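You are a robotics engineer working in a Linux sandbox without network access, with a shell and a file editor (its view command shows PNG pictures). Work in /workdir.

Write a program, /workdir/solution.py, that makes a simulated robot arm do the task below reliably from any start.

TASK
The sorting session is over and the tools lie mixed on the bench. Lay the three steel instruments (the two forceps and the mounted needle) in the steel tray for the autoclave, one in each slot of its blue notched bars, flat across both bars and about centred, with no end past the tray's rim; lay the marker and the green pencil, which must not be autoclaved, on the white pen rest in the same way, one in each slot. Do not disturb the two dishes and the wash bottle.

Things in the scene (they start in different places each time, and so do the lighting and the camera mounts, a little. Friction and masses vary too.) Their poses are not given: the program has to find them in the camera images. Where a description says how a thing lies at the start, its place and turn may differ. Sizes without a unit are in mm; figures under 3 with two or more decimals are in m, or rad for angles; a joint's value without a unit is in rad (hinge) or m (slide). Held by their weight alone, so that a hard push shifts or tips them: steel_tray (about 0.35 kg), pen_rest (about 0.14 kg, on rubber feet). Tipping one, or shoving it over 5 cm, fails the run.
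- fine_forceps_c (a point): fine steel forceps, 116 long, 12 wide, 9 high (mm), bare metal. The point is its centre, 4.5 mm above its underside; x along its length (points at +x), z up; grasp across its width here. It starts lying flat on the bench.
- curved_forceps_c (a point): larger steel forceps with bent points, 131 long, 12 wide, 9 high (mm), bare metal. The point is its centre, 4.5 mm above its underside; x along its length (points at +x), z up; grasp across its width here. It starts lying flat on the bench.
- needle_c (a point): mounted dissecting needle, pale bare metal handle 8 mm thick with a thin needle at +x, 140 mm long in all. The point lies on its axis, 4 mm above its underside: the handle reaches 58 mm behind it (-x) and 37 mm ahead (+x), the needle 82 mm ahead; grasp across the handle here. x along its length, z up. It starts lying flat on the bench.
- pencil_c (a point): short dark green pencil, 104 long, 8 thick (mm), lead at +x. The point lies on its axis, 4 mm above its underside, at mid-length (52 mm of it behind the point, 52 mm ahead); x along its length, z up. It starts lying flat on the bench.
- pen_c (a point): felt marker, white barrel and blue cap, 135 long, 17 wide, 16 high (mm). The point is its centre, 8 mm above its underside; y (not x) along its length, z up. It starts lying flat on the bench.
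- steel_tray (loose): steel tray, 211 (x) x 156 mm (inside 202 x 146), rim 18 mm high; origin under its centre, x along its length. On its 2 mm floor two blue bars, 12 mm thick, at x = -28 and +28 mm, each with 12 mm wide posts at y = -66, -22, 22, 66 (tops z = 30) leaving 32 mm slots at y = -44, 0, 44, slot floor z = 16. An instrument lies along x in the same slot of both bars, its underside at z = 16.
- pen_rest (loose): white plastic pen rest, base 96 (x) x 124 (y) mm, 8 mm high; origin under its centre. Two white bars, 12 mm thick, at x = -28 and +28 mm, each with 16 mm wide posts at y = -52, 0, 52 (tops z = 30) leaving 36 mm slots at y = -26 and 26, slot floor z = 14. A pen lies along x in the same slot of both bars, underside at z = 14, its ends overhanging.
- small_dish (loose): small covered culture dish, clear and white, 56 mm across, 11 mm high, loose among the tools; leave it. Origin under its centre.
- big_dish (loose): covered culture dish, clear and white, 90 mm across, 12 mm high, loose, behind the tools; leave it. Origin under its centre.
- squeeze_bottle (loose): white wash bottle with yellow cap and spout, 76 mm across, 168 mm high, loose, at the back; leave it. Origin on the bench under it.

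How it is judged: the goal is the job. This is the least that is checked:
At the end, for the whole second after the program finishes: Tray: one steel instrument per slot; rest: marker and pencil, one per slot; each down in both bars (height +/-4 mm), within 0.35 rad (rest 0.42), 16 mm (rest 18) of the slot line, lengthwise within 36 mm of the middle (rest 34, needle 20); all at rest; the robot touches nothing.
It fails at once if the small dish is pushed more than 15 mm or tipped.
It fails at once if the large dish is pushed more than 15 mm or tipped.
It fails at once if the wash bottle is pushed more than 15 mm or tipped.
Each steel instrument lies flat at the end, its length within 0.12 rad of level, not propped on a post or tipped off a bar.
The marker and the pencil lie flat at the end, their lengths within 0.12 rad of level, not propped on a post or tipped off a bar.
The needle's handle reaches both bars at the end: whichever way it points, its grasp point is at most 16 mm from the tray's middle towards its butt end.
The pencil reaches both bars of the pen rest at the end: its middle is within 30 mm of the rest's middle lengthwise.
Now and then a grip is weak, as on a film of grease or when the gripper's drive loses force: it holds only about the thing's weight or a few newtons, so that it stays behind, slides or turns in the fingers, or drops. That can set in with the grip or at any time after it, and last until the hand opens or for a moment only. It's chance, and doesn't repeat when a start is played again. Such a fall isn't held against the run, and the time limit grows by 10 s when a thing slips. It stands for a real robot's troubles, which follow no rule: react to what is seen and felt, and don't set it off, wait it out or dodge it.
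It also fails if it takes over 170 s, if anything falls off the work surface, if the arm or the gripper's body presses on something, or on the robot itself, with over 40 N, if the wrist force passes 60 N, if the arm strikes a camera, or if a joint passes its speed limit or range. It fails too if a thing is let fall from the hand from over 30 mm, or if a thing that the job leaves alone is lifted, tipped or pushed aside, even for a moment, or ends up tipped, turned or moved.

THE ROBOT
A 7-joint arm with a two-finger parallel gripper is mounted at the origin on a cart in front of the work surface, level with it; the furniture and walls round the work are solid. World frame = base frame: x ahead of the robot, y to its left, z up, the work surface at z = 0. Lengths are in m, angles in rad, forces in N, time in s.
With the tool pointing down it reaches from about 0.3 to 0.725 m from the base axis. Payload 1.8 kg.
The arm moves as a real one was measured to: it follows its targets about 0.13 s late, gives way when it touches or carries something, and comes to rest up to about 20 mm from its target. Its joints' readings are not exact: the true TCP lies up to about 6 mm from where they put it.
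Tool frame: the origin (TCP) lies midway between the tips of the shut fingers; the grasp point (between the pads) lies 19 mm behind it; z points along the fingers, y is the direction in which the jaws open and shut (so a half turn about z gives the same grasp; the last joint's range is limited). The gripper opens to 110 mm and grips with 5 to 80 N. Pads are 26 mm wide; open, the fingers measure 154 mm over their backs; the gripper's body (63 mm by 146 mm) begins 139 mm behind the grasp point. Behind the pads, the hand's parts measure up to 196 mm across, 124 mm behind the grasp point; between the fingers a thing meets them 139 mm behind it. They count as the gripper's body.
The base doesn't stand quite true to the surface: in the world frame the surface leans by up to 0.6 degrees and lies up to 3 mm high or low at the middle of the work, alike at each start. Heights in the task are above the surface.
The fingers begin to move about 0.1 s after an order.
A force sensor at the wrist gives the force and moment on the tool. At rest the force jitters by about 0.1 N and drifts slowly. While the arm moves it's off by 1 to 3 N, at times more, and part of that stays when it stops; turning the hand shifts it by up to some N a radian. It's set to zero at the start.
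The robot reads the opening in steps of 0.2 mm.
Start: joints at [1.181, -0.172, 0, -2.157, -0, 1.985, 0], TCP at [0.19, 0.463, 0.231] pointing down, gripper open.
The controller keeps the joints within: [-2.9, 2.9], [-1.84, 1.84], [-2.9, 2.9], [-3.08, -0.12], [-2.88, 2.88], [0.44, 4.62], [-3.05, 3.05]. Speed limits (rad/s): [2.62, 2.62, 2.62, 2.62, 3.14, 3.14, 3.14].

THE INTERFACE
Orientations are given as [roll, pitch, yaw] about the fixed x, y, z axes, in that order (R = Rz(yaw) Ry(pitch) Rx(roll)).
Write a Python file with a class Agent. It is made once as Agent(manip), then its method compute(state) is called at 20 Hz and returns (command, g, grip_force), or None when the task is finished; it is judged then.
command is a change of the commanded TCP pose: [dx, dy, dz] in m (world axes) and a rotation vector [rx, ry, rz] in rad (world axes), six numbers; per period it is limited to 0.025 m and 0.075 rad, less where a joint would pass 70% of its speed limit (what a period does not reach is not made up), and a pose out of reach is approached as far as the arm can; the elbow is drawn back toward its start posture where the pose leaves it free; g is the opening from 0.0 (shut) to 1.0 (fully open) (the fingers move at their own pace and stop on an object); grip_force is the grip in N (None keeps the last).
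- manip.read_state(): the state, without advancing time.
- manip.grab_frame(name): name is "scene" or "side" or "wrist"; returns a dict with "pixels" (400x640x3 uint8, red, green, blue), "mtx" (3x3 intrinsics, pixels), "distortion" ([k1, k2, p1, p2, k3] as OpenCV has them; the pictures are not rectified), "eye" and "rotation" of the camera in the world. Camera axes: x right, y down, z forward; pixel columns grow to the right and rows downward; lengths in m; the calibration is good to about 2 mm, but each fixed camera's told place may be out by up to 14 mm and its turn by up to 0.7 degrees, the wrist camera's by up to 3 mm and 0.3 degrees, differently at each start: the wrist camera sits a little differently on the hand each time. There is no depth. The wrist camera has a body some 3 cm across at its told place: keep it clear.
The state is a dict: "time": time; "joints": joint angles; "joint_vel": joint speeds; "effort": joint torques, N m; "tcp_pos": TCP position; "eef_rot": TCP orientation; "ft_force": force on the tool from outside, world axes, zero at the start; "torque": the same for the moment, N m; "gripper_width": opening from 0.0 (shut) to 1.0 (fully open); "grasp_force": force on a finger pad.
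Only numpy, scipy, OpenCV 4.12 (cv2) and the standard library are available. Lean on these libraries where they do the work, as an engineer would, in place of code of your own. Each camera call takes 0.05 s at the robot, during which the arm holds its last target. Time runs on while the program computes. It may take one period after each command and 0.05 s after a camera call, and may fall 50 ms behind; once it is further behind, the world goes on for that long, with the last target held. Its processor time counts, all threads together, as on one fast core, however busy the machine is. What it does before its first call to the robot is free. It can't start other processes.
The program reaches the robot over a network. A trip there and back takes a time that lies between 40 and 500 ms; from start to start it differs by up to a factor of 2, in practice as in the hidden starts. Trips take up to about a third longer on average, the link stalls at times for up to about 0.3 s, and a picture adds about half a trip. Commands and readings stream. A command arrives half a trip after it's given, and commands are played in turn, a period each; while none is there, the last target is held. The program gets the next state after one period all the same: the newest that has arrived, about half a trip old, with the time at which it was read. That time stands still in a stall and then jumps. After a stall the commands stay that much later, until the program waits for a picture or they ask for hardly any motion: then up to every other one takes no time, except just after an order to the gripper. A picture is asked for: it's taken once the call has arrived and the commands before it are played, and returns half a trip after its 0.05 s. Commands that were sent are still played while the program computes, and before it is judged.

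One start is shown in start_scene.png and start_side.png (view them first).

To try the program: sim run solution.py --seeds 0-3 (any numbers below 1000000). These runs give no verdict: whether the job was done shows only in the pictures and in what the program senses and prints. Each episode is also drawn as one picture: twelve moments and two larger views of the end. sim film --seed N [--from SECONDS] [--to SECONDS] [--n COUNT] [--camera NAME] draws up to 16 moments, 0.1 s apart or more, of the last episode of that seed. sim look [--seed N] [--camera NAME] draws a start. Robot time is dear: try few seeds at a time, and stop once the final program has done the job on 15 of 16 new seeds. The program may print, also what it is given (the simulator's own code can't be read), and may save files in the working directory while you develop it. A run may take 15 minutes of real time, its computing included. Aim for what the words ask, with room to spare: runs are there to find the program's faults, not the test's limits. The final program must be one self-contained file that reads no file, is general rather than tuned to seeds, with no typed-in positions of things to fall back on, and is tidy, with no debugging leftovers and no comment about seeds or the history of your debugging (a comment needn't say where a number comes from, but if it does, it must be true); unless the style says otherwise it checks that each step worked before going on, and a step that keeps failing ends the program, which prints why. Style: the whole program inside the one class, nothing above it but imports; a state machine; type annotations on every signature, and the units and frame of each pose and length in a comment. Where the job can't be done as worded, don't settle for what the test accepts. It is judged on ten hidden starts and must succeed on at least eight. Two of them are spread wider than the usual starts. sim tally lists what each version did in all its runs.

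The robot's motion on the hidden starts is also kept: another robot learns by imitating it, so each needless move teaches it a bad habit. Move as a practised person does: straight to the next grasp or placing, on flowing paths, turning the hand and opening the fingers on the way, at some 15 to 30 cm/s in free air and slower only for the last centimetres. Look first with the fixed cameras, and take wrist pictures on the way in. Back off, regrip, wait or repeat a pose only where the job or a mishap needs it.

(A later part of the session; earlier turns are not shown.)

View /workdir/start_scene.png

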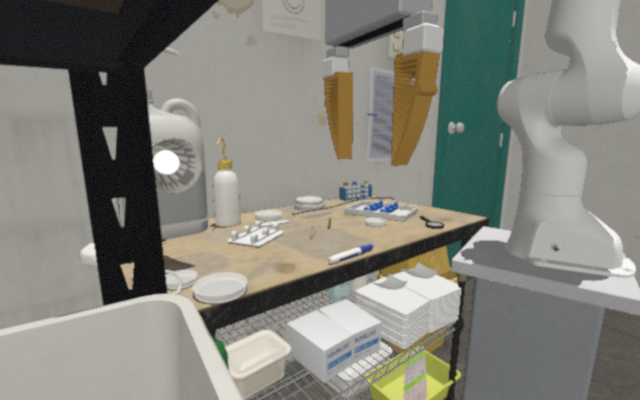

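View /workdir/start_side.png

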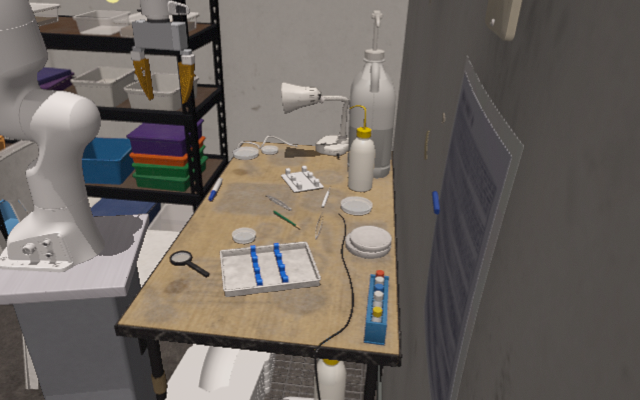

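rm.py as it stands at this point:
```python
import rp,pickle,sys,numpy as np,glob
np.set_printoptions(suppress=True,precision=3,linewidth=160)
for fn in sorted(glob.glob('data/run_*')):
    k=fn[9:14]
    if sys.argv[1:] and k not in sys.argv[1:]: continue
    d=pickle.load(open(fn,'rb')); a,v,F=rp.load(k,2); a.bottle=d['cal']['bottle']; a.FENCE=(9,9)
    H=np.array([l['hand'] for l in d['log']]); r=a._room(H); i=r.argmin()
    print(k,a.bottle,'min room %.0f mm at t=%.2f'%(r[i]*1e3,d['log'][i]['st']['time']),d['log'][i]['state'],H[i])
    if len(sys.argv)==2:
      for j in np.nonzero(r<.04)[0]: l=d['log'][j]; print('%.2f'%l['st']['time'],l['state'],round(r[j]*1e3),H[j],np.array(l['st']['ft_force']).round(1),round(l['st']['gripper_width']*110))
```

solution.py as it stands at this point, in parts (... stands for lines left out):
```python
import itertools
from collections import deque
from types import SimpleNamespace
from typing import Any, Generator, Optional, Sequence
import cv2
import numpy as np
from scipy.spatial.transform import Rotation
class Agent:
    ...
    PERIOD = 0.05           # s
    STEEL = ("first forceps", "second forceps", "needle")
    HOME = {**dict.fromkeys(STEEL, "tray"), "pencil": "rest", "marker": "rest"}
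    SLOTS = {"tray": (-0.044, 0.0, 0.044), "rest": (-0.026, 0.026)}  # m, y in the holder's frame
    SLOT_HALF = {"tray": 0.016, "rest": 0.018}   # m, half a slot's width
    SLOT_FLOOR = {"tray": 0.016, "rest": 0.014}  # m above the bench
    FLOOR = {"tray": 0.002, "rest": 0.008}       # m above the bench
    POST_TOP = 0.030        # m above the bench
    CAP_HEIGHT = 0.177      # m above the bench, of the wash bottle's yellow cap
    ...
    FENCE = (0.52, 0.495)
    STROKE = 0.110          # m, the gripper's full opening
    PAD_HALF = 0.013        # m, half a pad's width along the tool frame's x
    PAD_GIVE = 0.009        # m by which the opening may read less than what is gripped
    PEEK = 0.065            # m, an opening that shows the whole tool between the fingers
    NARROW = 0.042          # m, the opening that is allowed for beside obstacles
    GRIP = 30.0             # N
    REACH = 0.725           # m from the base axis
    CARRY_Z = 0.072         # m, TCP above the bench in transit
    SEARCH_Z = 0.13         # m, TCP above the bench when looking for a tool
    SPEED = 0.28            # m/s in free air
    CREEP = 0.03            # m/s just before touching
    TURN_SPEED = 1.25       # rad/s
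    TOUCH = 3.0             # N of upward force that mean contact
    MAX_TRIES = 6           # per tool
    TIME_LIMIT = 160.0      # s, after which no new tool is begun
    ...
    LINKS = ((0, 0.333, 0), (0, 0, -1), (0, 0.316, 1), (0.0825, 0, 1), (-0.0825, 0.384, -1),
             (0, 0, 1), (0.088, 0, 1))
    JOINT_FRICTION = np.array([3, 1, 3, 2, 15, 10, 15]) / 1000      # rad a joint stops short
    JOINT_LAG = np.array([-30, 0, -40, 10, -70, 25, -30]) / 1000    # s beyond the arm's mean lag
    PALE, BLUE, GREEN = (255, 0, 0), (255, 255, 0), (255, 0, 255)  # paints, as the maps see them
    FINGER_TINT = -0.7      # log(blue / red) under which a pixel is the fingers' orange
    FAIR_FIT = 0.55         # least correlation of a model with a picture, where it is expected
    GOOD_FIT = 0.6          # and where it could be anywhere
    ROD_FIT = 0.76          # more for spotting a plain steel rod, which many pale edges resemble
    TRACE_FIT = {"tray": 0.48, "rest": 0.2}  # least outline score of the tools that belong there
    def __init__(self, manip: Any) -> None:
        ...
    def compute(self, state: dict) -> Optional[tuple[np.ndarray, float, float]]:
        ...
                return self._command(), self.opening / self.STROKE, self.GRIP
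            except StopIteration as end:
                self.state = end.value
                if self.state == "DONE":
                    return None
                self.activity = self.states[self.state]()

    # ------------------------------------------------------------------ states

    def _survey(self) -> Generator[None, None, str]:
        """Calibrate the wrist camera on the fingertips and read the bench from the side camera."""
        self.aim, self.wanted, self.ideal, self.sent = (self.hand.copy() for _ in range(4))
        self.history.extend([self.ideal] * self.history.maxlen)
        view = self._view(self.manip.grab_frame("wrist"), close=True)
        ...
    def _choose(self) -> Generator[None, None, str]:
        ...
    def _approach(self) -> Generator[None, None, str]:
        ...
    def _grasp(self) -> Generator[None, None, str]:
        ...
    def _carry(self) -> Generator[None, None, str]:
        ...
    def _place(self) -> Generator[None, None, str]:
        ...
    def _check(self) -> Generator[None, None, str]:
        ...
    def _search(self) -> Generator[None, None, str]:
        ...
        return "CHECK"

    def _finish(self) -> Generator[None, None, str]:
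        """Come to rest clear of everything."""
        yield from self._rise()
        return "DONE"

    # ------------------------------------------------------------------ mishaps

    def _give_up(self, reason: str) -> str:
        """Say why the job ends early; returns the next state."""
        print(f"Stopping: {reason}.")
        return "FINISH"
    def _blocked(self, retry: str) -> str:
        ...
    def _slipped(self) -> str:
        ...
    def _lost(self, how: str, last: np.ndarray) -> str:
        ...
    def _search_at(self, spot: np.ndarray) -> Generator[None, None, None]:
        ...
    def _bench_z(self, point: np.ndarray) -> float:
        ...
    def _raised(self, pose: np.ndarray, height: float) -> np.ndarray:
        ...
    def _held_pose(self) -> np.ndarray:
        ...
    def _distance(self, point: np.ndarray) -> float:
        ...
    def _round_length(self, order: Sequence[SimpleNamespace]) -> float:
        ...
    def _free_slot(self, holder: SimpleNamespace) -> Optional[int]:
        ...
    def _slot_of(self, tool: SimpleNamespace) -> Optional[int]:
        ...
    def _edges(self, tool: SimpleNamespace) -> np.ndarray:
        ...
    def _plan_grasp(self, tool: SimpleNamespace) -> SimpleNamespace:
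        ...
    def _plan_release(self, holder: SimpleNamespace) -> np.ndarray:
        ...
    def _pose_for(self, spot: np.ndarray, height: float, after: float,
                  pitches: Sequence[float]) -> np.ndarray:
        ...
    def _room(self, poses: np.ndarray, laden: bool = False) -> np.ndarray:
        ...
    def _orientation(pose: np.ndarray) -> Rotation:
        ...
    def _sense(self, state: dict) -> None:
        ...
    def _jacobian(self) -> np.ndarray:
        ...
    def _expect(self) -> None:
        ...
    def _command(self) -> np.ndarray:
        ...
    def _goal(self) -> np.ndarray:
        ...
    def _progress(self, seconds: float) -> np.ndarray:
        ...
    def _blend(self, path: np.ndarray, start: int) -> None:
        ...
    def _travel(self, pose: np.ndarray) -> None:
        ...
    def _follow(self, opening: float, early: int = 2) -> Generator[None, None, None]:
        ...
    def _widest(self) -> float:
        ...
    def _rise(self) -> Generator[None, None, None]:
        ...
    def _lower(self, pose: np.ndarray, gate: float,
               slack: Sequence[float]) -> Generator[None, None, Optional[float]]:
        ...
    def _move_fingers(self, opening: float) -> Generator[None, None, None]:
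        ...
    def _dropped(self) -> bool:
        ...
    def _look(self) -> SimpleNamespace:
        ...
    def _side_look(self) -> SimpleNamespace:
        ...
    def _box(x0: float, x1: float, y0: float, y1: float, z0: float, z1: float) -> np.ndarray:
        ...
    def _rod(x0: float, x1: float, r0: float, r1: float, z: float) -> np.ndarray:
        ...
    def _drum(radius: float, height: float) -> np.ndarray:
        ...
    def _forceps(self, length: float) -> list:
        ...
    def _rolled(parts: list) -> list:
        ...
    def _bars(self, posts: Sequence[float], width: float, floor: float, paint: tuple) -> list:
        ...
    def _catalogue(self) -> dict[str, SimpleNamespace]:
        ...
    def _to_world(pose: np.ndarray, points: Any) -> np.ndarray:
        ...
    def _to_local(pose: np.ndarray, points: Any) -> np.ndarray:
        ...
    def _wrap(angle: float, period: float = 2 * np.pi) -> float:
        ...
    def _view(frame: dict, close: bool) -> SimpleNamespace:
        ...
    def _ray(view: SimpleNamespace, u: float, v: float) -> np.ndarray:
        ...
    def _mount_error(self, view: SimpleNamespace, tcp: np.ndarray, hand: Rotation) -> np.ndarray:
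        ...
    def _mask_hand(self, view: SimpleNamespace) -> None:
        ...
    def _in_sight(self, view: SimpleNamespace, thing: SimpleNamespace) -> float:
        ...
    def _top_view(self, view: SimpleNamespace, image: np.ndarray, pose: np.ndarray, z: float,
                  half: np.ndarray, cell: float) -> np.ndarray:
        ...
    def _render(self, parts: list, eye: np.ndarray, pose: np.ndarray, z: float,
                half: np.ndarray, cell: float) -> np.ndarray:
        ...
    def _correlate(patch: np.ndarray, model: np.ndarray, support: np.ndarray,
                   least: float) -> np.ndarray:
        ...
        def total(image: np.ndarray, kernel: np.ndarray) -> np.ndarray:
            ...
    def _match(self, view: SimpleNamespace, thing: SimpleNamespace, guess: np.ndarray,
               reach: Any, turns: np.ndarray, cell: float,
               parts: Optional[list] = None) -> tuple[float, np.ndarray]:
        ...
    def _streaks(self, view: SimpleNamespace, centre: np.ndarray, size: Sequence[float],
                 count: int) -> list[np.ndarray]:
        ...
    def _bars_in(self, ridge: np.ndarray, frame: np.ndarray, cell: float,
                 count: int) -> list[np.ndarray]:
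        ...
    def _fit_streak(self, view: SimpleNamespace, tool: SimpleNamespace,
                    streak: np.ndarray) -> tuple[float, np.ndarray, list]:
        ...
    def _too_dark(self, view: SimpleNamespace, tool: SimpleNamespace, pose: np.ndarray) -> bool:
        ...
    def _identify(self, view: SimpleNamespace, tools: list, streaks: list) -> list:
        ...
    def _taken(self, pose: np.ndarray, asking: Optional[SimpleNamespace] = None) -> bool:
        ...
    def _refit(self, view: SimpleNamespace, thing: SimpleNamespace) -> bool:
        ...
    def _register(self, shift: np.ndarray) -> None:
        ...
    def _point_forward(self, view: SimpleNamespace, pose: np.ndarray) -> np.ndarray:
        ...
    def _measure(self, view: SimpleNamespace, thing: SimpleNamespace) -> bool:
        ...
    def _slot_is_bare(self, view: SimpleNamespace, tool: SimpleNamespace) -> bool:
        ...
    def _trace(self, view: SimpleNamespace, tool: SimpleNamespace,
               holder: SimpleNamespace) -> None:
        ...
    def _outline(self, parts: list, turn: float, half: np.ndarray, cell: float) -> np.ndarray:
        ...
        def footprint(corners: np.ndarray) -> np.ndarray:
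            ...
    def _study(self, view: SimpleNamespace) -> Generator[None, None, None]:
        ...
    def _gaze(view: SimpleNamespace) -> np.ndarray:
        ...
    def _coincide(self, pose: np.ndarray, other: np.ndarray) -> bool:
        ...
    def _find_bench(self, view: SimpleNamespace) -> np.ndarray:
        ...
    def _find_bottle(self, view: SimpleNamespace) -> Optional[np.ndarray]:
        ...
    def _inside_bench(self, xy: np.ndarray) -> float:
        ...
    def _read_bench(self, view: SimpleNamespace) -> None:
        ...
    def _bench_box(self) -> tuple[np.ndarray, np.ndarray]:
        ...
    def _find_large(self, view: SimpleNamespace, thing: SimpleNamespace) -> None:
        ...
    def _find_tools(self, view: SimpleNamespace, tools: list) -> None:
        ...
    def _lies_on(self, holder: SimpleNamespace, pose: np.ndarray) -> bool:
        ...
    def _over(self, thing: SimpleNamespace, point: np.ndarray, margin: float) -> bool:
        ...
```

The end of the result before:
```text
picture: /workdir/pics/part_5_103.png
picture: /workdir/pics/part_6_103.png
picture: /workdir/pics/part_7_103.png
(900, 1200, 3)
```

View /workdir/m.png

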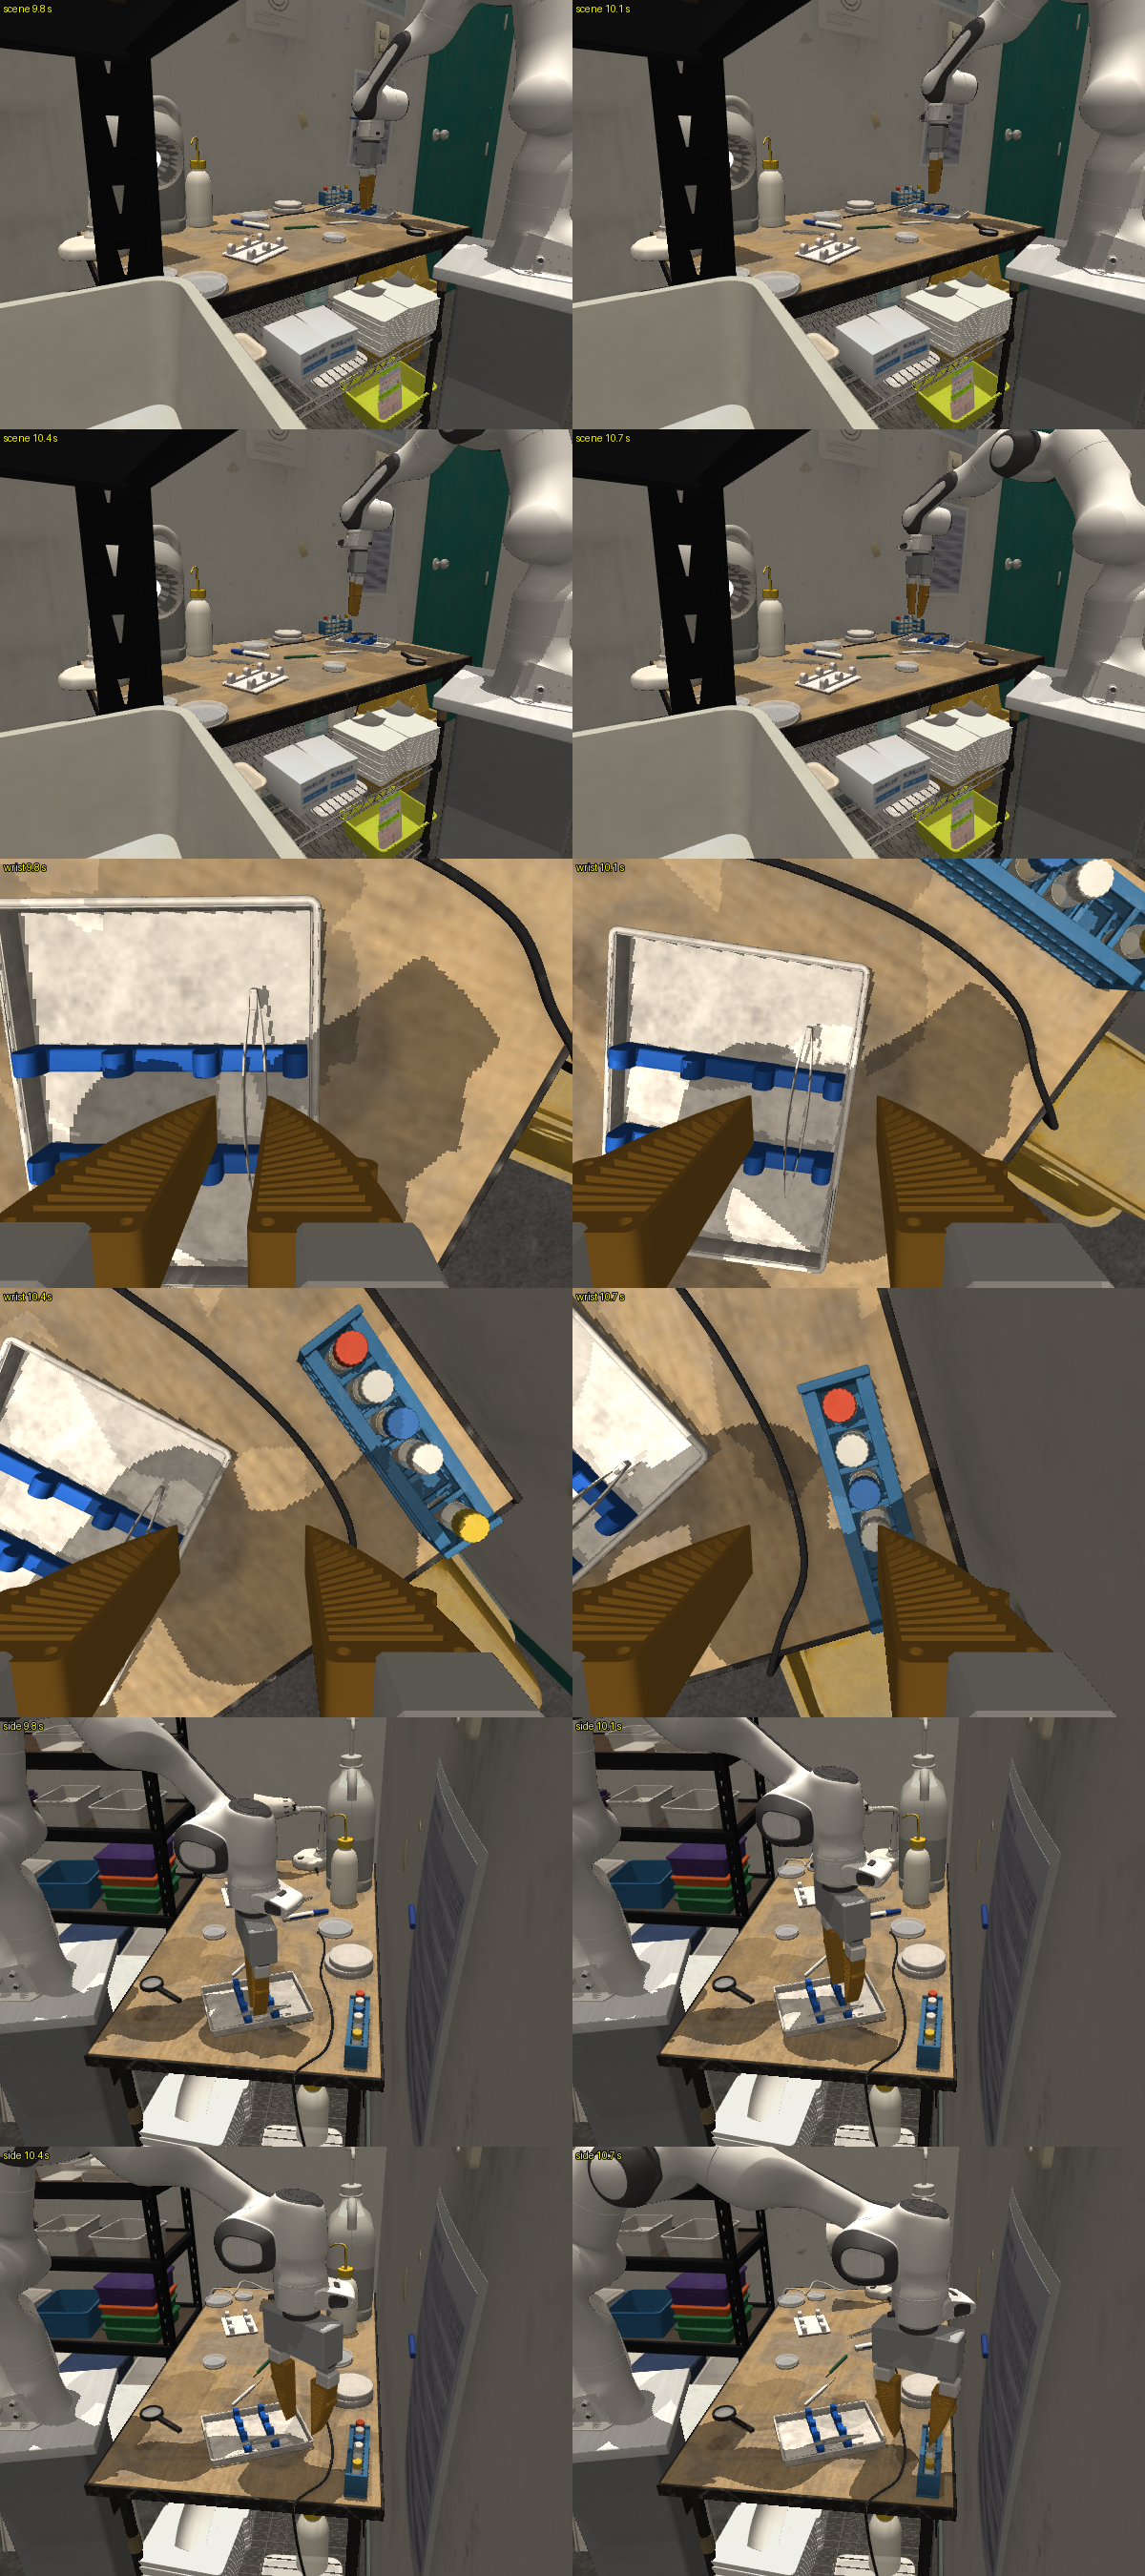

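```bash
cd /workdir && cat probe2.py tv.py; sed -n '/def _identify/,/def _taken/p' vision.txt; sim run probe2.py --seeds 103 | head -5; ls -t data | head -1; time sim look --seed 200 --camera side; python3 -c "
import cv2,glob,os,pickle,numpy as np
f=max(glob.glob('pics/look*'),key=os.path.getmtime);print(f,cv2.imread(f).shape)
np.set_printoptions(precision=3,suppress=True,linewidth=200)
for fn in sorted(glob.glob('data/run_*'))[:8]:
    d=pickle.load(open(fn,'rb')); f=d['frames'][1]['f']; print(np.array(f['eye']),np.array(f['rotation']),f['mtx'][0][0],d['cal']['outline'].round(2).tolist())
"
```

```text
import pickle
class Agent:
    def __init__(s,m): s.m=m
    def compute(s,st):
        f={n:s.m.grab_frame(n) for n in ('side','wrist')}
        k=int(f['side']['pixels'].sum()%100000); print(k)
        pickle.dump(f,open('data/start_%05d.pkl'%k,'wb'))
import pickle,glob,time,cv2,numpy as np
cv2.setNumThreads(1)
from solution import *
fs=[pickle.load(open(fn,'rb')) for fn in sorted(glob.glob('data/start_*'))]+[{n:f for n,f,_,_ in pickle.load(open(fn,'rb'))[0][:3]} for fn in sorted(glob.glob('data/probe_*'))]
out=[]
for f in fs:
    a=Agent(None); t=time.process_time(); v=a._view(f['side'],False); a._read_bench(v); t=time.process_time()-t
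    w=a._view(f['wrist'],True)
    print(round(t,2),[int(x.pose is not None) for x in a.things.values()],None if a.bottle is None else a.bottle.round(3),(a._mount_error(w,np.array([.18985,.46211,.2307]),Rotation.from_euler('xyz',[np.pi,.0008,1.181]))*1e3).round(1))
    half=np.array([180,290]); c=np.array([.53,.08,0]); im=a._top_view(v,f['side']['pixels'][...,::-1].copy(),c,.004,half,.0018)
    px=lambda p:((p-c[:2])/.0018+half).astype(np.int32)
    cv2.polylines(im,[px(a.outline)],True,(0,255,255))
    if a.bottle is not None: cv2.circle(im,px(a.bottle).tolist(),21,(0,0,255))
    for x in a.things.values():
        if x.pose is not None:
            cv2.polylines(im,[px(a._to_world(x.pose,(x.half+.004)*[(1,1),(1,-1),(-1,-1),(-1,1)]))],True,(0,0,255)); cv2.putText(im,x.name[:3],px(a._to_world(x.pose,[x.half[0],0])).tolist(),0,.4,(255,0,0))
    out.append(im)
cv2.imwrite('m.png',np.vstack([np.hstack(out[i:i+5]) for i in (0,5,10)]))
    def _identify(self, view: SimpleNamespace, tools: list, streaks: list) -> list:
        """Give each tool the free streak that fits it best, if well enough; returns those found."""
        streaks = [streak for streak in streaks if not self._taken(streak) and not any(
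            holder.pose is not None and self._over(holder, streak, 0.0) for holder in self.holders)]
        pairs, fits, alike = list(itertools.product(tools, streaks)), [], {}
        for tool in tools:
            if id(tool.variants) not in alike:
                alike[id(tool.variants)] = [self._fit_streak(view, tool, s) for s in streaks]
            fits += alike[id(tool.variants)]
        found = []
        for k in np.argsort([-fit[0] for fit in fits]):
            (score, pose, parts), tool = fits[k], pairs[k][0]
            rod = tool.name == "needle" or parts is tool.on_side
            least = self.ROD_FIT if rod else self.GOOD_FIT + 0.1 * view.close
            if score > least and tool.pose is None and not self._taken(pose):
                tool.pose, tool.parts = pose, parts
                found.append(tool)
        return found

    def _taken(self, pose: np.ndarray, asking: Optional[SimpleNamespace] = None) -> bool:
seed 103: ran (1.82 s)
  peaks (forces smoothed over 0.04 s; joint_speed as a share of its limit): {'wrist_N': 0.03, 'joint_speed': 0.0}
  printed:
    37700
1 run
start_37700.pkl
picture: /workdir/pics/look_6.png
pics/look_6.png (400, 640, 3)
[ 0.439 -1.058  0.697] [-2.087 -0.006 -0.131] 488.78856300922314 [[0.68, -0.42], [0.9, 0.35], [0.9, 0.36], [0.66, 0.62], [0.66, 0.62], [0.62, 0.64], [0.45, 0.68], [0.44, 0.68], [0.4, 0.67], [0.28, 0.26], [0.16, -0.27], [0.16, -0.28], [0.16, -0.29], [0.18, -0.29], [0.24, -0.31], [0.58, -0.4], [0.64, -0.42], [0.66, -0.42]]
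[ 0.441 -1.064  0.686] [-2.059 -0.008 -0.117] 488.78856300922314 [[0.7, -0.41], [0.7, -0.4], [0.9, 0.34], [0.9, 0.39], [0.67, 0.64], [0.52, 0.7], [0.4, 0.7], [0.28, 0.55], [0.16, -0.26], [0.16, -0.27], [0.16, -0.28], [0.64, -0.4], [0.68, -0.41]]
[ 0.457 -1.068  0.686] [-2.071  0.026 -0.113] 488.78856300922314 [[0.68, -0.42], [0.69, -0.4], [0.9, 0.36], [0.9, 0.42], [0.66, 0.65], [0.64, 0.66], [0.54, 0.7], [0.4, 0.7], [0.4, 0.68], [0.36, 0.54], [0.34, 0.48], [0.29, 0.29], [0.17, -0.18], [0.15, -0.26], [0.15, -0.27], [0.16, -0.28], [0.34, -0.32], [0.68, -0.42]]
[ 0.432 -1.058  0.703] [-2.085 -0.002 -0.136] 488.78856300922314 [[0.7, -0.4], [0.7, -0.4], [0.7, -0.38], [0.9, 0.29], [0.9, 0.36], [0.78, 0.54], [0.68, 0.64], [0.68, 0.64], [0.5, 0.7], [0.46, 0.7], [0.42, 0.68], [0.42, 0.67], [0.37, 0.5], [0.18, -0.22], [0.17, -0.24], [0.17, -0.26], [0.18, -0.27], [0.27, -0.3], [0.66, -0.4], [0.68, -0.4]]
[ 0.432 -1.056  0.691] [-2.095 -0.019 -0.134] 488.78856300922314 [[0.69, -0.42], [0.7, -0.42], [0.7, -0.4], [0.9, 0.3], [0.9, 0.36], [0.68, 0.58], [0.64, 0.58], [0.55, 0.62], [0.49, 0.63], [0.47, 0.63], [0.42, 0.62], [0.42, 0.61], [0.37, 0.44], [0.19, -0.2], [0.18, -0.26], [0.18, -0.29], [0.19, -0.29], [0.22, -0.3], [0.64, -0.42], [0.66, -0.42]]
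[ 0.433 -1.061  0.672] [-2.075  0.035 -0.145] 488.78856300922314 [[0.68, -0.42], [0.68, -0.41], [0.69, -0.4], [0.73, -0.26], [0.82, 0.09], [0.88, 0.32], [0.88, 0.34], [0.66, 0.62], [0.64, 0.63], [0.62, 0.64], [0.51, 0.67], [0.48, 0.68], [0.46, 0.68], [0.44, 0.68], [0.4, 0.67], [0.4, 0.66], [0.36, 0.51], [0.33, 0.4], [0.29, 0.23], [0.16, -0.24], [0.16, -0.26], [0.16, -0.28], [0.16, -0.28], [0.64, -0.42], [0.66, -0.42]]
[ 0.459 -1.057  0.694] [-2.105  0.027 -0.147] 488.78856300922314 [[0.69, -0.44], [0.9, 0.3], [0.9, 0.36], [0.78, 0.49], [0.68, 0.58], [0.66, 0.59], [0.57, 0.62], [0.48, 0.64], [0.46, 0.64], [0.42, 0.63], [0.41, 0.62], [0.28, 0.31], [0.16, -0.28], [0.16, -0.29], [0.17, -0.3], [0.6, -0.42], [0.65, -0.43], [0.67, -0.44]]
[ 0.447 -1.034  0.677] [-2.069 -0.012 -0.105] 488.78856300922314 [[0.56, -0.4], [0.68, -0.4], [0.69, -0.39], [0.7, -0.38], [0.9, 0.36], [0.9, 0.41], [0.78, 0.57], [0.66, 0.66], [0.57, 0.7], [0.48, 0.7], [0.29, 0.58], [0.28, 0.57], [0.16, -0.23], [0.16, -0.26], [0.55, -0.4]]

real	0m4.089s
user	0m0.045s
sys	0m0.004s
```

```bash
cd /workdir && mkdir -p looks && for s in $(seq 200 244); do p=$(sim look --seed $s --camera side | awk '{print $2}'); cp $p looks/$s.png; done
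cat > tw.py <<'E'
import pickle,glob,time,cv2,numpy as np,sys,os
from multiprocessing import Pool
from solution import *
np.set_printoptions(precision=3,suppress=True,linewidth=200)
fs=[(fn[11:16],pickle.load(open(fn,'rb'))['side']) for fn in sorted(glob.glob('data/start_*'))]
ref=fs[0][1]; eye=np.mean([f['eye'] for _,f in fs],0)
if not os.path.exists('looks/all.pkl'):
    # recover each picture's camera turn from the fixed background
    sift=cv2.SIFT_create(); _,ref=min(fs,key=lambda f:np.linalg.norm(f[1]['eye']-eye)); k0,d0=sift.detectAndCompute(ref['pixels'],None); L=[]
    def rays(p):
        u=cv2.undistortPoints(np.float32(p)[:,None],np.array(ref['mtx']),np.array(ref['distortion']))[:,0]; u=np.c_[u,np.ones(len(u))]; return u/np.linalg.norm(u,axis=1)[:,None]
    for fn in sorted(glob.glob('looks/*.png')):
        im=cv2.imread(fn)[...,::-1].copy(); k,d=sift.detectAndCompute(im,None)
        m=[a for a,b in cv2.BFMatcher().knnMatch(d,d0,k=2) if a.distance<.7*b.distance]
        p,q=np.array([k[a.queryIdx].pt for a in m]),np.array([k0[a.trainIdx].pt for a in m]); ok=cv2.findHomography(p,q,cv2.RANSAC,4)[1][:,0]>0
        R,_=Rotation.align_vectors(rays(q[ok]),rays(p[ok]))
        L.append((fn[6:9],{**ref,'pixels':im,'rotation':(Rotation.from_euler('xyz',ref['rotation'])*R).as_euler('xyz')}))
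    pickle.dump(L,open('looks/all.pkl','wb'))
fs=[f for f in fs if f[0]=='37700']+pickle.load(open('looks/all.pkl','rb'))+[f for f in fs if f[0]!='37700']
def one(kf):
    k,f=kf; a=Agent(None); S={}; fit=a._fit_streak
    def ff(v,t,s):
        r=fit(v,t,s); S[id(r[1])]=r; return r
    a._fit_streak=ff
    v=a._view(f,False); a._read_bench(v)
    txt=k+' '+' '.join('%s:%s'%(x.name[:3],'----------' if x.pose is None else '%.2f/%3d/%.2f'%(S[id(x.pose)][0],1e3*a._inside_bench(x.pose[:2]),np.hypot(*x.pose[:2]))) for x in a.tools)+' '+''.join(str(int(x.pose is not None)) for x in list(a.things.values())[5:])+' '+str(a.bottle)
    half=np.array([180,290]); c=np.array([.53,.08,0]); im=a._top_view(v,f['pixels'][...,::-1].copy(),c,.004,half,.0018)
    px=lambda p:((p-c[:2])/.0018+half).astype(np.int32)
    cv2.polylines(im,[px(a.outline)],True,(0,255,255)); cv2.putText(im,k,(5,20),0,.6,(0,255,255),2)
    if getattr(a,'wall',None) is not None:
        n,dd=a.wall[:2],a.wall[2]; t=np.array([-n[1],n[0]]); cv2.line(im,px(n*dd-t).tolist(),px(n*dd+t).tolist(),(255,0,255))
    if a.bottle is not None: cv2.circle(im,px(a.bottle).tolist(),21,(0,0,255))
    for x in a.things.values():
        if x.pose is not None:
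            cv2.polylines(im,[px(a._to_world(x.pose,(x.half+.004)*[(1,1),(1,-1),(-1,-1),(-1,1)]))],True,(0,0,255)); cv2.putText(im,x.name[:3],px(a._to_world(x.pose,[x.half[0],0])).tolist(),0,.4,(255,0,0))
    return txt+' '+str(getattr(a,'wall','')),im
R=Pool(4).map(one,fs)
for t,_ in R: print(t)
out=[i for _,i in R]; out+=[out[0]*0]*(60-len(out))
for j in range(4): cv2.imwrite('w%d.png'%j,np.vstack([np.hstack(out[15*j+i:15*j+i+5]) for i in (0,5,10)]))
E
python3 tw.py
```

View /workdir/w0.png

```text
Still running in the background as job /tmp/bash_jobs.1000/45b2562b0457 (pid 3453).
```

```text
The path /workdir/w0.png does not exist. Please provide a valid path.
```

```bash
cd /workdir && kill -- -$(cat /tmp/bash_jobs.1000/45b2562b0457/pid); ls looks | wc -l; sed -i 's/R=Pool(4).map(one,fs)/R=list(map(one,fs))/' tw.py; timeout 400 python3 tw.py
```

View /workdir/w0.png

```text
46
37700 fir:0.88/244/0.48 sec:0.88/248/0.71 nee:0.96/278/0.46 pen:0.91/301/0.54 mar:0.68/ 61/0.71 1111 [0.775 0.34 ] 
200 fir:0.94/263/0.58 sec:0.88/143/0.42 nee:0.95/168/0.52 pen:0.94/ 80/0.49 mar:0.89/193/0.68 1111 [0.708 0.264] 
201 fir:0.83/237/0.41 sec:0.87/289/0.55 nee:0.96/284/0.48 pen:0.94/152/0.43 mar:0.89/273/0.48 1111 [0.707 0.29 ] 
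202 fir:0.92/298/0.54 sec:0.84/192/0.57 nee:0.95/237/0.45 pen:0.94/180/0.67 mar:0.93/151/0.46 1111 [0.744 0.304] 
203 fir:0.93/153/0.51 sec:0.80/281/0.54 nee:0.92/219/0.42 pen:0.93/182/0.42 mar:0.64/ 59/0.70 1111 [0.77  0.284] 
204 fir:0.95/283/0.49 sec:0.95/270/0.46 nee:0.96/239/0.54 pen:0.95/302/0.54 mar:0.89/201/0.42 1111 [0.74  0.302] 
205 fir:0.93/174/0.43 sec:0.92/225/0.44 nee:0.92/143/0.48 pen:0.91/194/0.65 mar:0.94/206/0.58 1111 [0.745 0.323] 
206 fir:0.94/196/0.42 sec:0.87/261/0.64 nee:0.96/299/0.50 pen:0.90/233/0.41 mar:0.82/241/0.51 1111 [0.729 0.32 ] 
207 fir:---------- sec:0.81/278/0.56 nee:0.94/279/0.63 pen:0.94/185/0.46 mar:0.96/282/0.49 1111 [0.763 0.337] 
208 fir:0.91/210/0.53 sec:0.89/154/0.69 nee:0.96/206/0.46 pen:0.91/259/0.58 mar:0.84/ 94/0.47 1111 [0.703 0.277] 
209 fir:0.89/268/0.58 sec:0.81/215/0.58 nee:0.93/259/0.63 pen:0.90/145/0.45 mar:0.86/212/0.42 1111 [0.74  0.298] 
210 fir:0.94/288/0.49 sec:---------- nee:0.96/171/0.46 pen:0.89/200/0.67 mar:0.86/299/0.55 1111 [0.741 0.299] 
211 fir:0.92/270/0.55 sec:---------- nee:0.95/184/0.45 pen:0.93/289/0.59 mar:0.93/220/0.42 1111 [0.724 0.336] 
212 fir:0.94/229/0.44 sec:0.93/233/0.47 nee:0.94/169/0.44 pen:0.91/172/0.68 mar:0.87/176/0.49 1111 [0.731 0.337] 
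213 fir:0.70/ 52/0.49 sec:0.87/241/0.67 nee:0.92/239/0.64 pen:0.93/196/0.58 mar:0.92/270/0.52 1111 [0.749 0.357] 
214 fir:0.91/225/0.58 sec:0.84/216/0.64 nee:0.93/156/0.51 pen:0.90/291/0.52 mar:0.85/249/0.43 1111 [0.812 0.389] 
215 fir:0.95/298/0.49 sec:0.64/216/0.66 nee:0.93/207/0.45 pen:0.92/225/0.54 mar:0.82/301/0.54 1111 [0.765 0.305] 
216 fir:---------- sec:0.78/234/0.45 nee:0.95/239/0.55 pen:0.88/311/0.53 mar:0.91/237/0.42 1111 [0.752 0.381] 
217 fir:0.94/206/0.57 sec:0.92/269/0.53 nee:0.93/206/0.65 pen:0.92/255/0.47 mar:0.87/210/0.46 1111 [0.734 0.335] 
218 fir:---------- sec:0.89/304/0.53 nee:0.96/231/0.66 pen:0.94/233/0.46 mar:0.88/221/0.58 1111 [0.732 0.312] 
219 fir:0.94/208/0.54 sec:0.69/175/0.70 nee:0.97/270/0.54 pen:0.91/276/0.53 mar:0.83/195/0.43 1111 [0.756 0.325] 
220 fir:0.94/258/0.53 sec:---------- nee:0.94/203/0.71 pen:0.90/223/0.45 mar:0.66/ 61/0.70 1111 [0.756 0.308] 
221 fir:0.88/293/0.52 sec:0.75/237/0.54 nee:0.96/199/0.60 pen:0.95/166/0.52 mar:0.85/292/0.47 1111 [0.771 0.321] 
222 fir:0.87/241/0.54 sec:---------- nee:0.95/230/0.69 pen:0.93/273/0.49 mar:0.90/205/0.63 1111 [0.76  0.353] 
223 fir:0.94/228/0.52 sec:0.87/212/0.69 nee:0.88/196/0.53 pen:0.94/215/0.44 mar:0.87/ 77/0.44 1111 [0.732 0.322] 
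224 fir:0.91/221/0.55 sec:0.85/272/0.53 nee:0.96/275/0.63 pen:0.89/197/0.42 mar:0.76/ 72/0.48 1111 [0.753 0.325] 
225 fir:0.91/289/0.52 sec:0.81/254/0.65 nee:0.95/263/0.51 pen:0.90/271/0.53 mar:0.87/197/0.43 1111 [0.721 0.314] 
226 fir:0.94/237/0.43 sec:---------- nee:0.95/256/0.58 pen:0.91/230/0.54 mar:0.90/274/0.55 1111 [0.761 0.267] 
227 fir:0.95/245/0.46 sec:0.93/230/0.59 nee:0.81/199/0.40 pen:0.93/239/0.49 mar:0.61/ 31/0.73 1111 [0.731 0.318] 
228 fir:---------- sec:0.84/217/0.67 nee:0.93/220/0.56 pen:0.95/237/0.54 mar:0.95/272/0.50 1111 [0.677 0.45 ] 
229 fir:0.94/232/0.56 sec:---------- nee:0.93/171/0.41 pen:0.93/256/0.45 mar:0.88/234/0.53 1111 [0.756 0.332] 
230 fir:0.90/297/0.62 sec:0.87/288/0.51 nee:0.89/203/0.45 pen:0.90/154/0.70 mar:---------- 1111 [0.608 0.43 ] 
231 fir:0.92/251/0.49 sec:0.85/ 79/0.46 nee:0.90/273/0.54 pen:0.95/192/0.54 mar:0.91/158/0.71 1111 None 
232 fir:0.92/239/0.52 sec:0.72/224/0.65 nee:0.94/229/0.47 pen:0.89/274/0.48 mar:0.94/149/0.51 1111 [0.772 0.311] 
233 fir:0.96/200/0.50 sec:0.93/140/0.45 nee:0.92/188/0.57 pen:0.91/272/0.50 mar:0.91/253/0.46 1111 [0.747 0.348] 
234 fir:0.93/265/0.47 sec:0.95/239/0.58 nee:0.97/193/0.68 pen:0.95/271/0.59 mar:0.89/100/0.45 1111 [0.752 0.27 ] 
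235 fir:---------- sec:0.91/209/0.45 nee:0.95/269/0.52 pen:0.93/240/0.67 mar:0.86/136/0.42 1111 [0.727 0.335] 
236 fir:---------- sec:0.76/200/0.59 nee:0.95/187/0.50 pen:0.93/246/0.53 mar:0.96/194/0.42 1111 [0.711 0.362] 
237 fir:0.95/274/0.48 sec:0.87/214/0.62 nee:0.93/221/0.46 pen:0.95/143/0.47 mar:0.94/255/0.55 1111 [0.693 0.314] 
238 fir:0.60/274/0.46 sec:0.93/299/0.61 nee:0.96/266/0.61 pen:0.93/162/0.47 mar:0.89/216/0.58 1111 [0.75  0.328] 
239 fir:---------- sec:0.90/208/0.66 nee:0.96/264/0.44 pen:0.91/253/0.49 mar:0.88/210/0.61 1111 [0.743 0.29 ] 
240 fir:0.93/219/0.58 sec:0.92/284/0.50 nee:0.91/254/0.68 pen:0.84/182/0.43 mar:0.86/275/0.45 1111 [0.718 0.316] 
241 fir:0.90/180/0.46 sec:0.86/223/0.62 nee:0.94/281/0.48 pen:0.90/165/0.41 mar:0.62/ 58/0.71 1111 [0.7   0.344] 
242 fir:0.90/269/0.56 sec:---------- nee:0.97/225/0.40 pen:0.91/222/0.55 mar:0.91/213/0.58 1111 [0.749 0.325] 
243 fir:0.85/263/0.62 sec:0.90/244/0.43 nee:0.97/225/0.56 pen:0.97/233/0.48 mar:0.95/126/0.49 1111 [0.703 0.344] 
244 fir:0.94/221/0.49 sec:0.89/251/0.65 nee:0.95/165/0.57 pen:0.92/272/0.48 mar:0.79/164/0.48 1111 [0.742 0.339] 
14856 fir:0.94/264/0.53 sec:0.81/215/0.70 nee:0.95/153/0.41 pen:0.88/268/0.52 mar:0.92/230/0.56 1111 [0.742 0.218] 
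23664 fir:0.94/272/0.54 sec:0.89/179/0.68 nee:0.93/292/0.57 pen:0.92/271/0.60 mar:0.91/210/0.43 1111 [0.739 0.371] 
30823 fir:0.94/241/0.57 sec:0.93/156/0.50 nee:0.98/246/0.50 pen:0.89/246/0.67 mar:0.87/ 95/0.54 1111 [0.769 0.298] 
34480 fir:0.77/244/0.60 sec:0.82/271/0.52 nee:0.94/ 81/0.50 pen:0.91/160/0.71 mar:0.84/159/0.45 1111 [0.697 0.252] 
34539 fir:0.93/234/0.58 sec:0.71/268/0.54 nee:0.94/172/0.42 pen:0.87/224/0.47 mar:0.94/245/0.63 1111 [0.752 0.313] 
43068 fir:0.93/249/0.50 sec:0.91/181/0.68 nee:0.96/261/0.47 pen:0.87/110/0.46 mar:0.90/247/0.55 1111 [0.778 0.252] 
53261 fir:0.95/219/0.59 sec:0.92/301/0.53 nee:0.97/230/0.62 pen:0.84/270/0.54 mar:0.77/180/0.45 1111 [0.783 0.294] 
58505 fir:0.95/278/0.50 sec:0.82/241/0.48 nee:0.91/217/0.52 pen:0.88/295/0.57 mar:0.85/232/0.57 1111 [0.727 0.347] 
80587 fir:0.90/276/0.51 sec:0.77/277/0.56 nee:0.95/213/0.42 pen:0.89/199/0.57 mar:0.89/171/0.67 1111 [0.738 0.299] 
89351 fir:0.94/266/0.46 sec:---------- nee:0.95/223/0.44 pen:0.92/284/0.55 mar:0.91/269/0.51 1111 [0.74  0.272] 
90247 fir:0.88/198/0.59 sec:---------- nee:0.90/207/0.46 pen:0.88/285/0.52 mar:0.96/304/0.64 1111 [0.783 0.264] 
94464 fir:0.75/243/0.53 sec:0.67/265/0.53 nee:0.92/195/0.42 pen:0.94/238/0.43 mar:0.84/178/0.67 1111 [0.731 0.354]
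```

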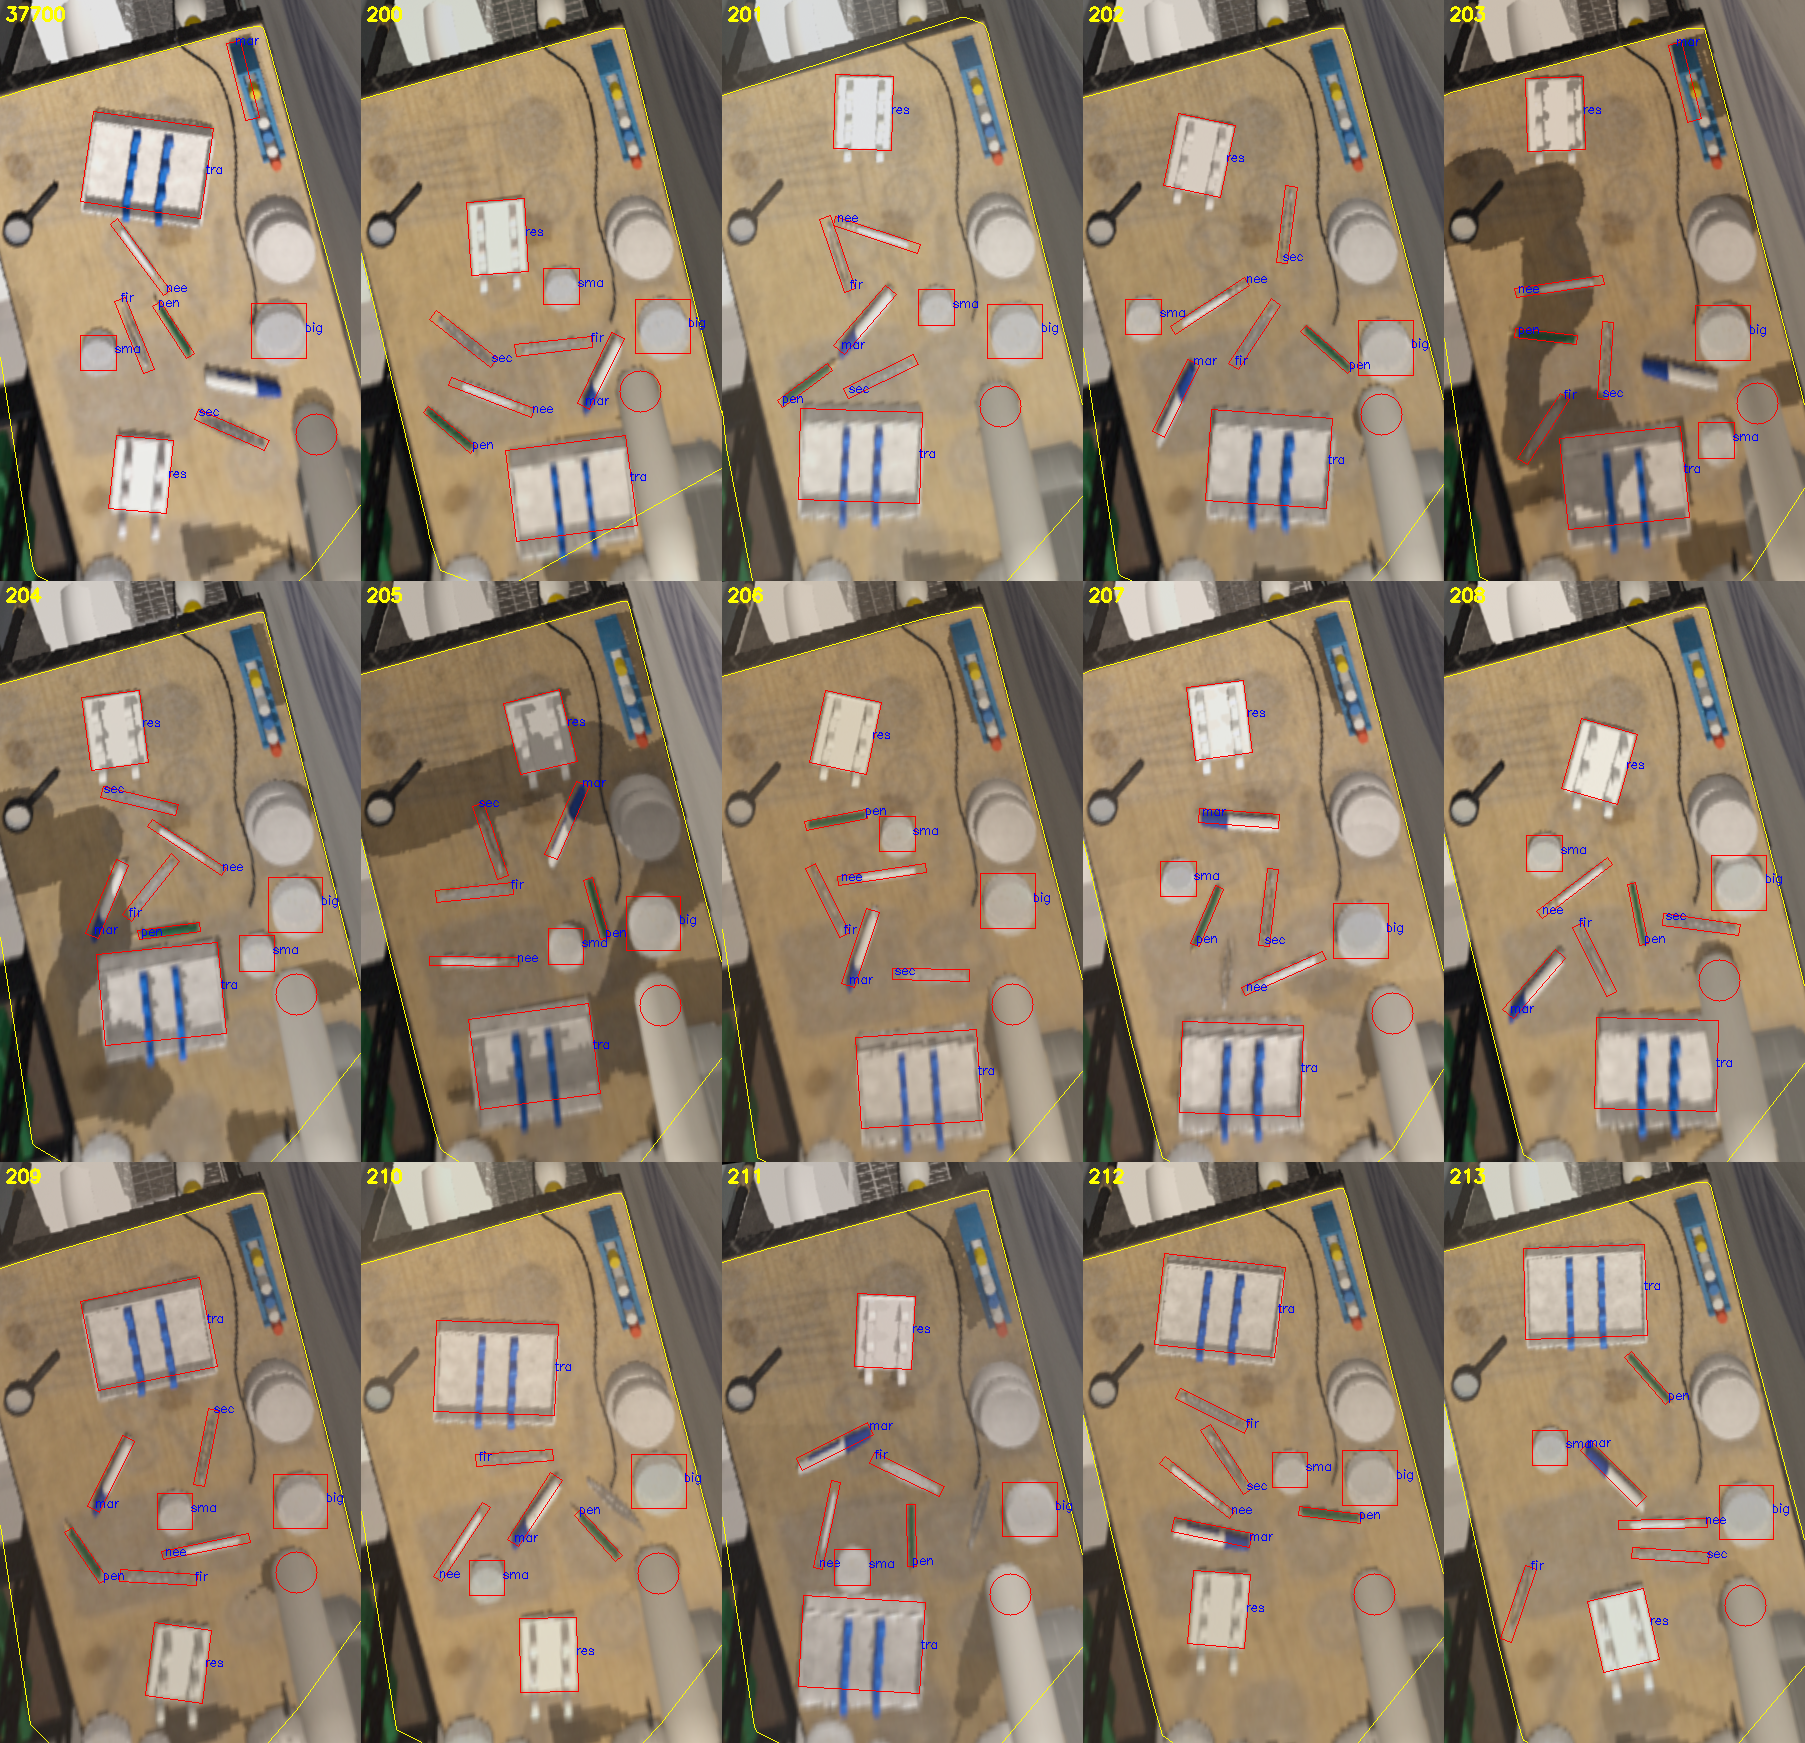

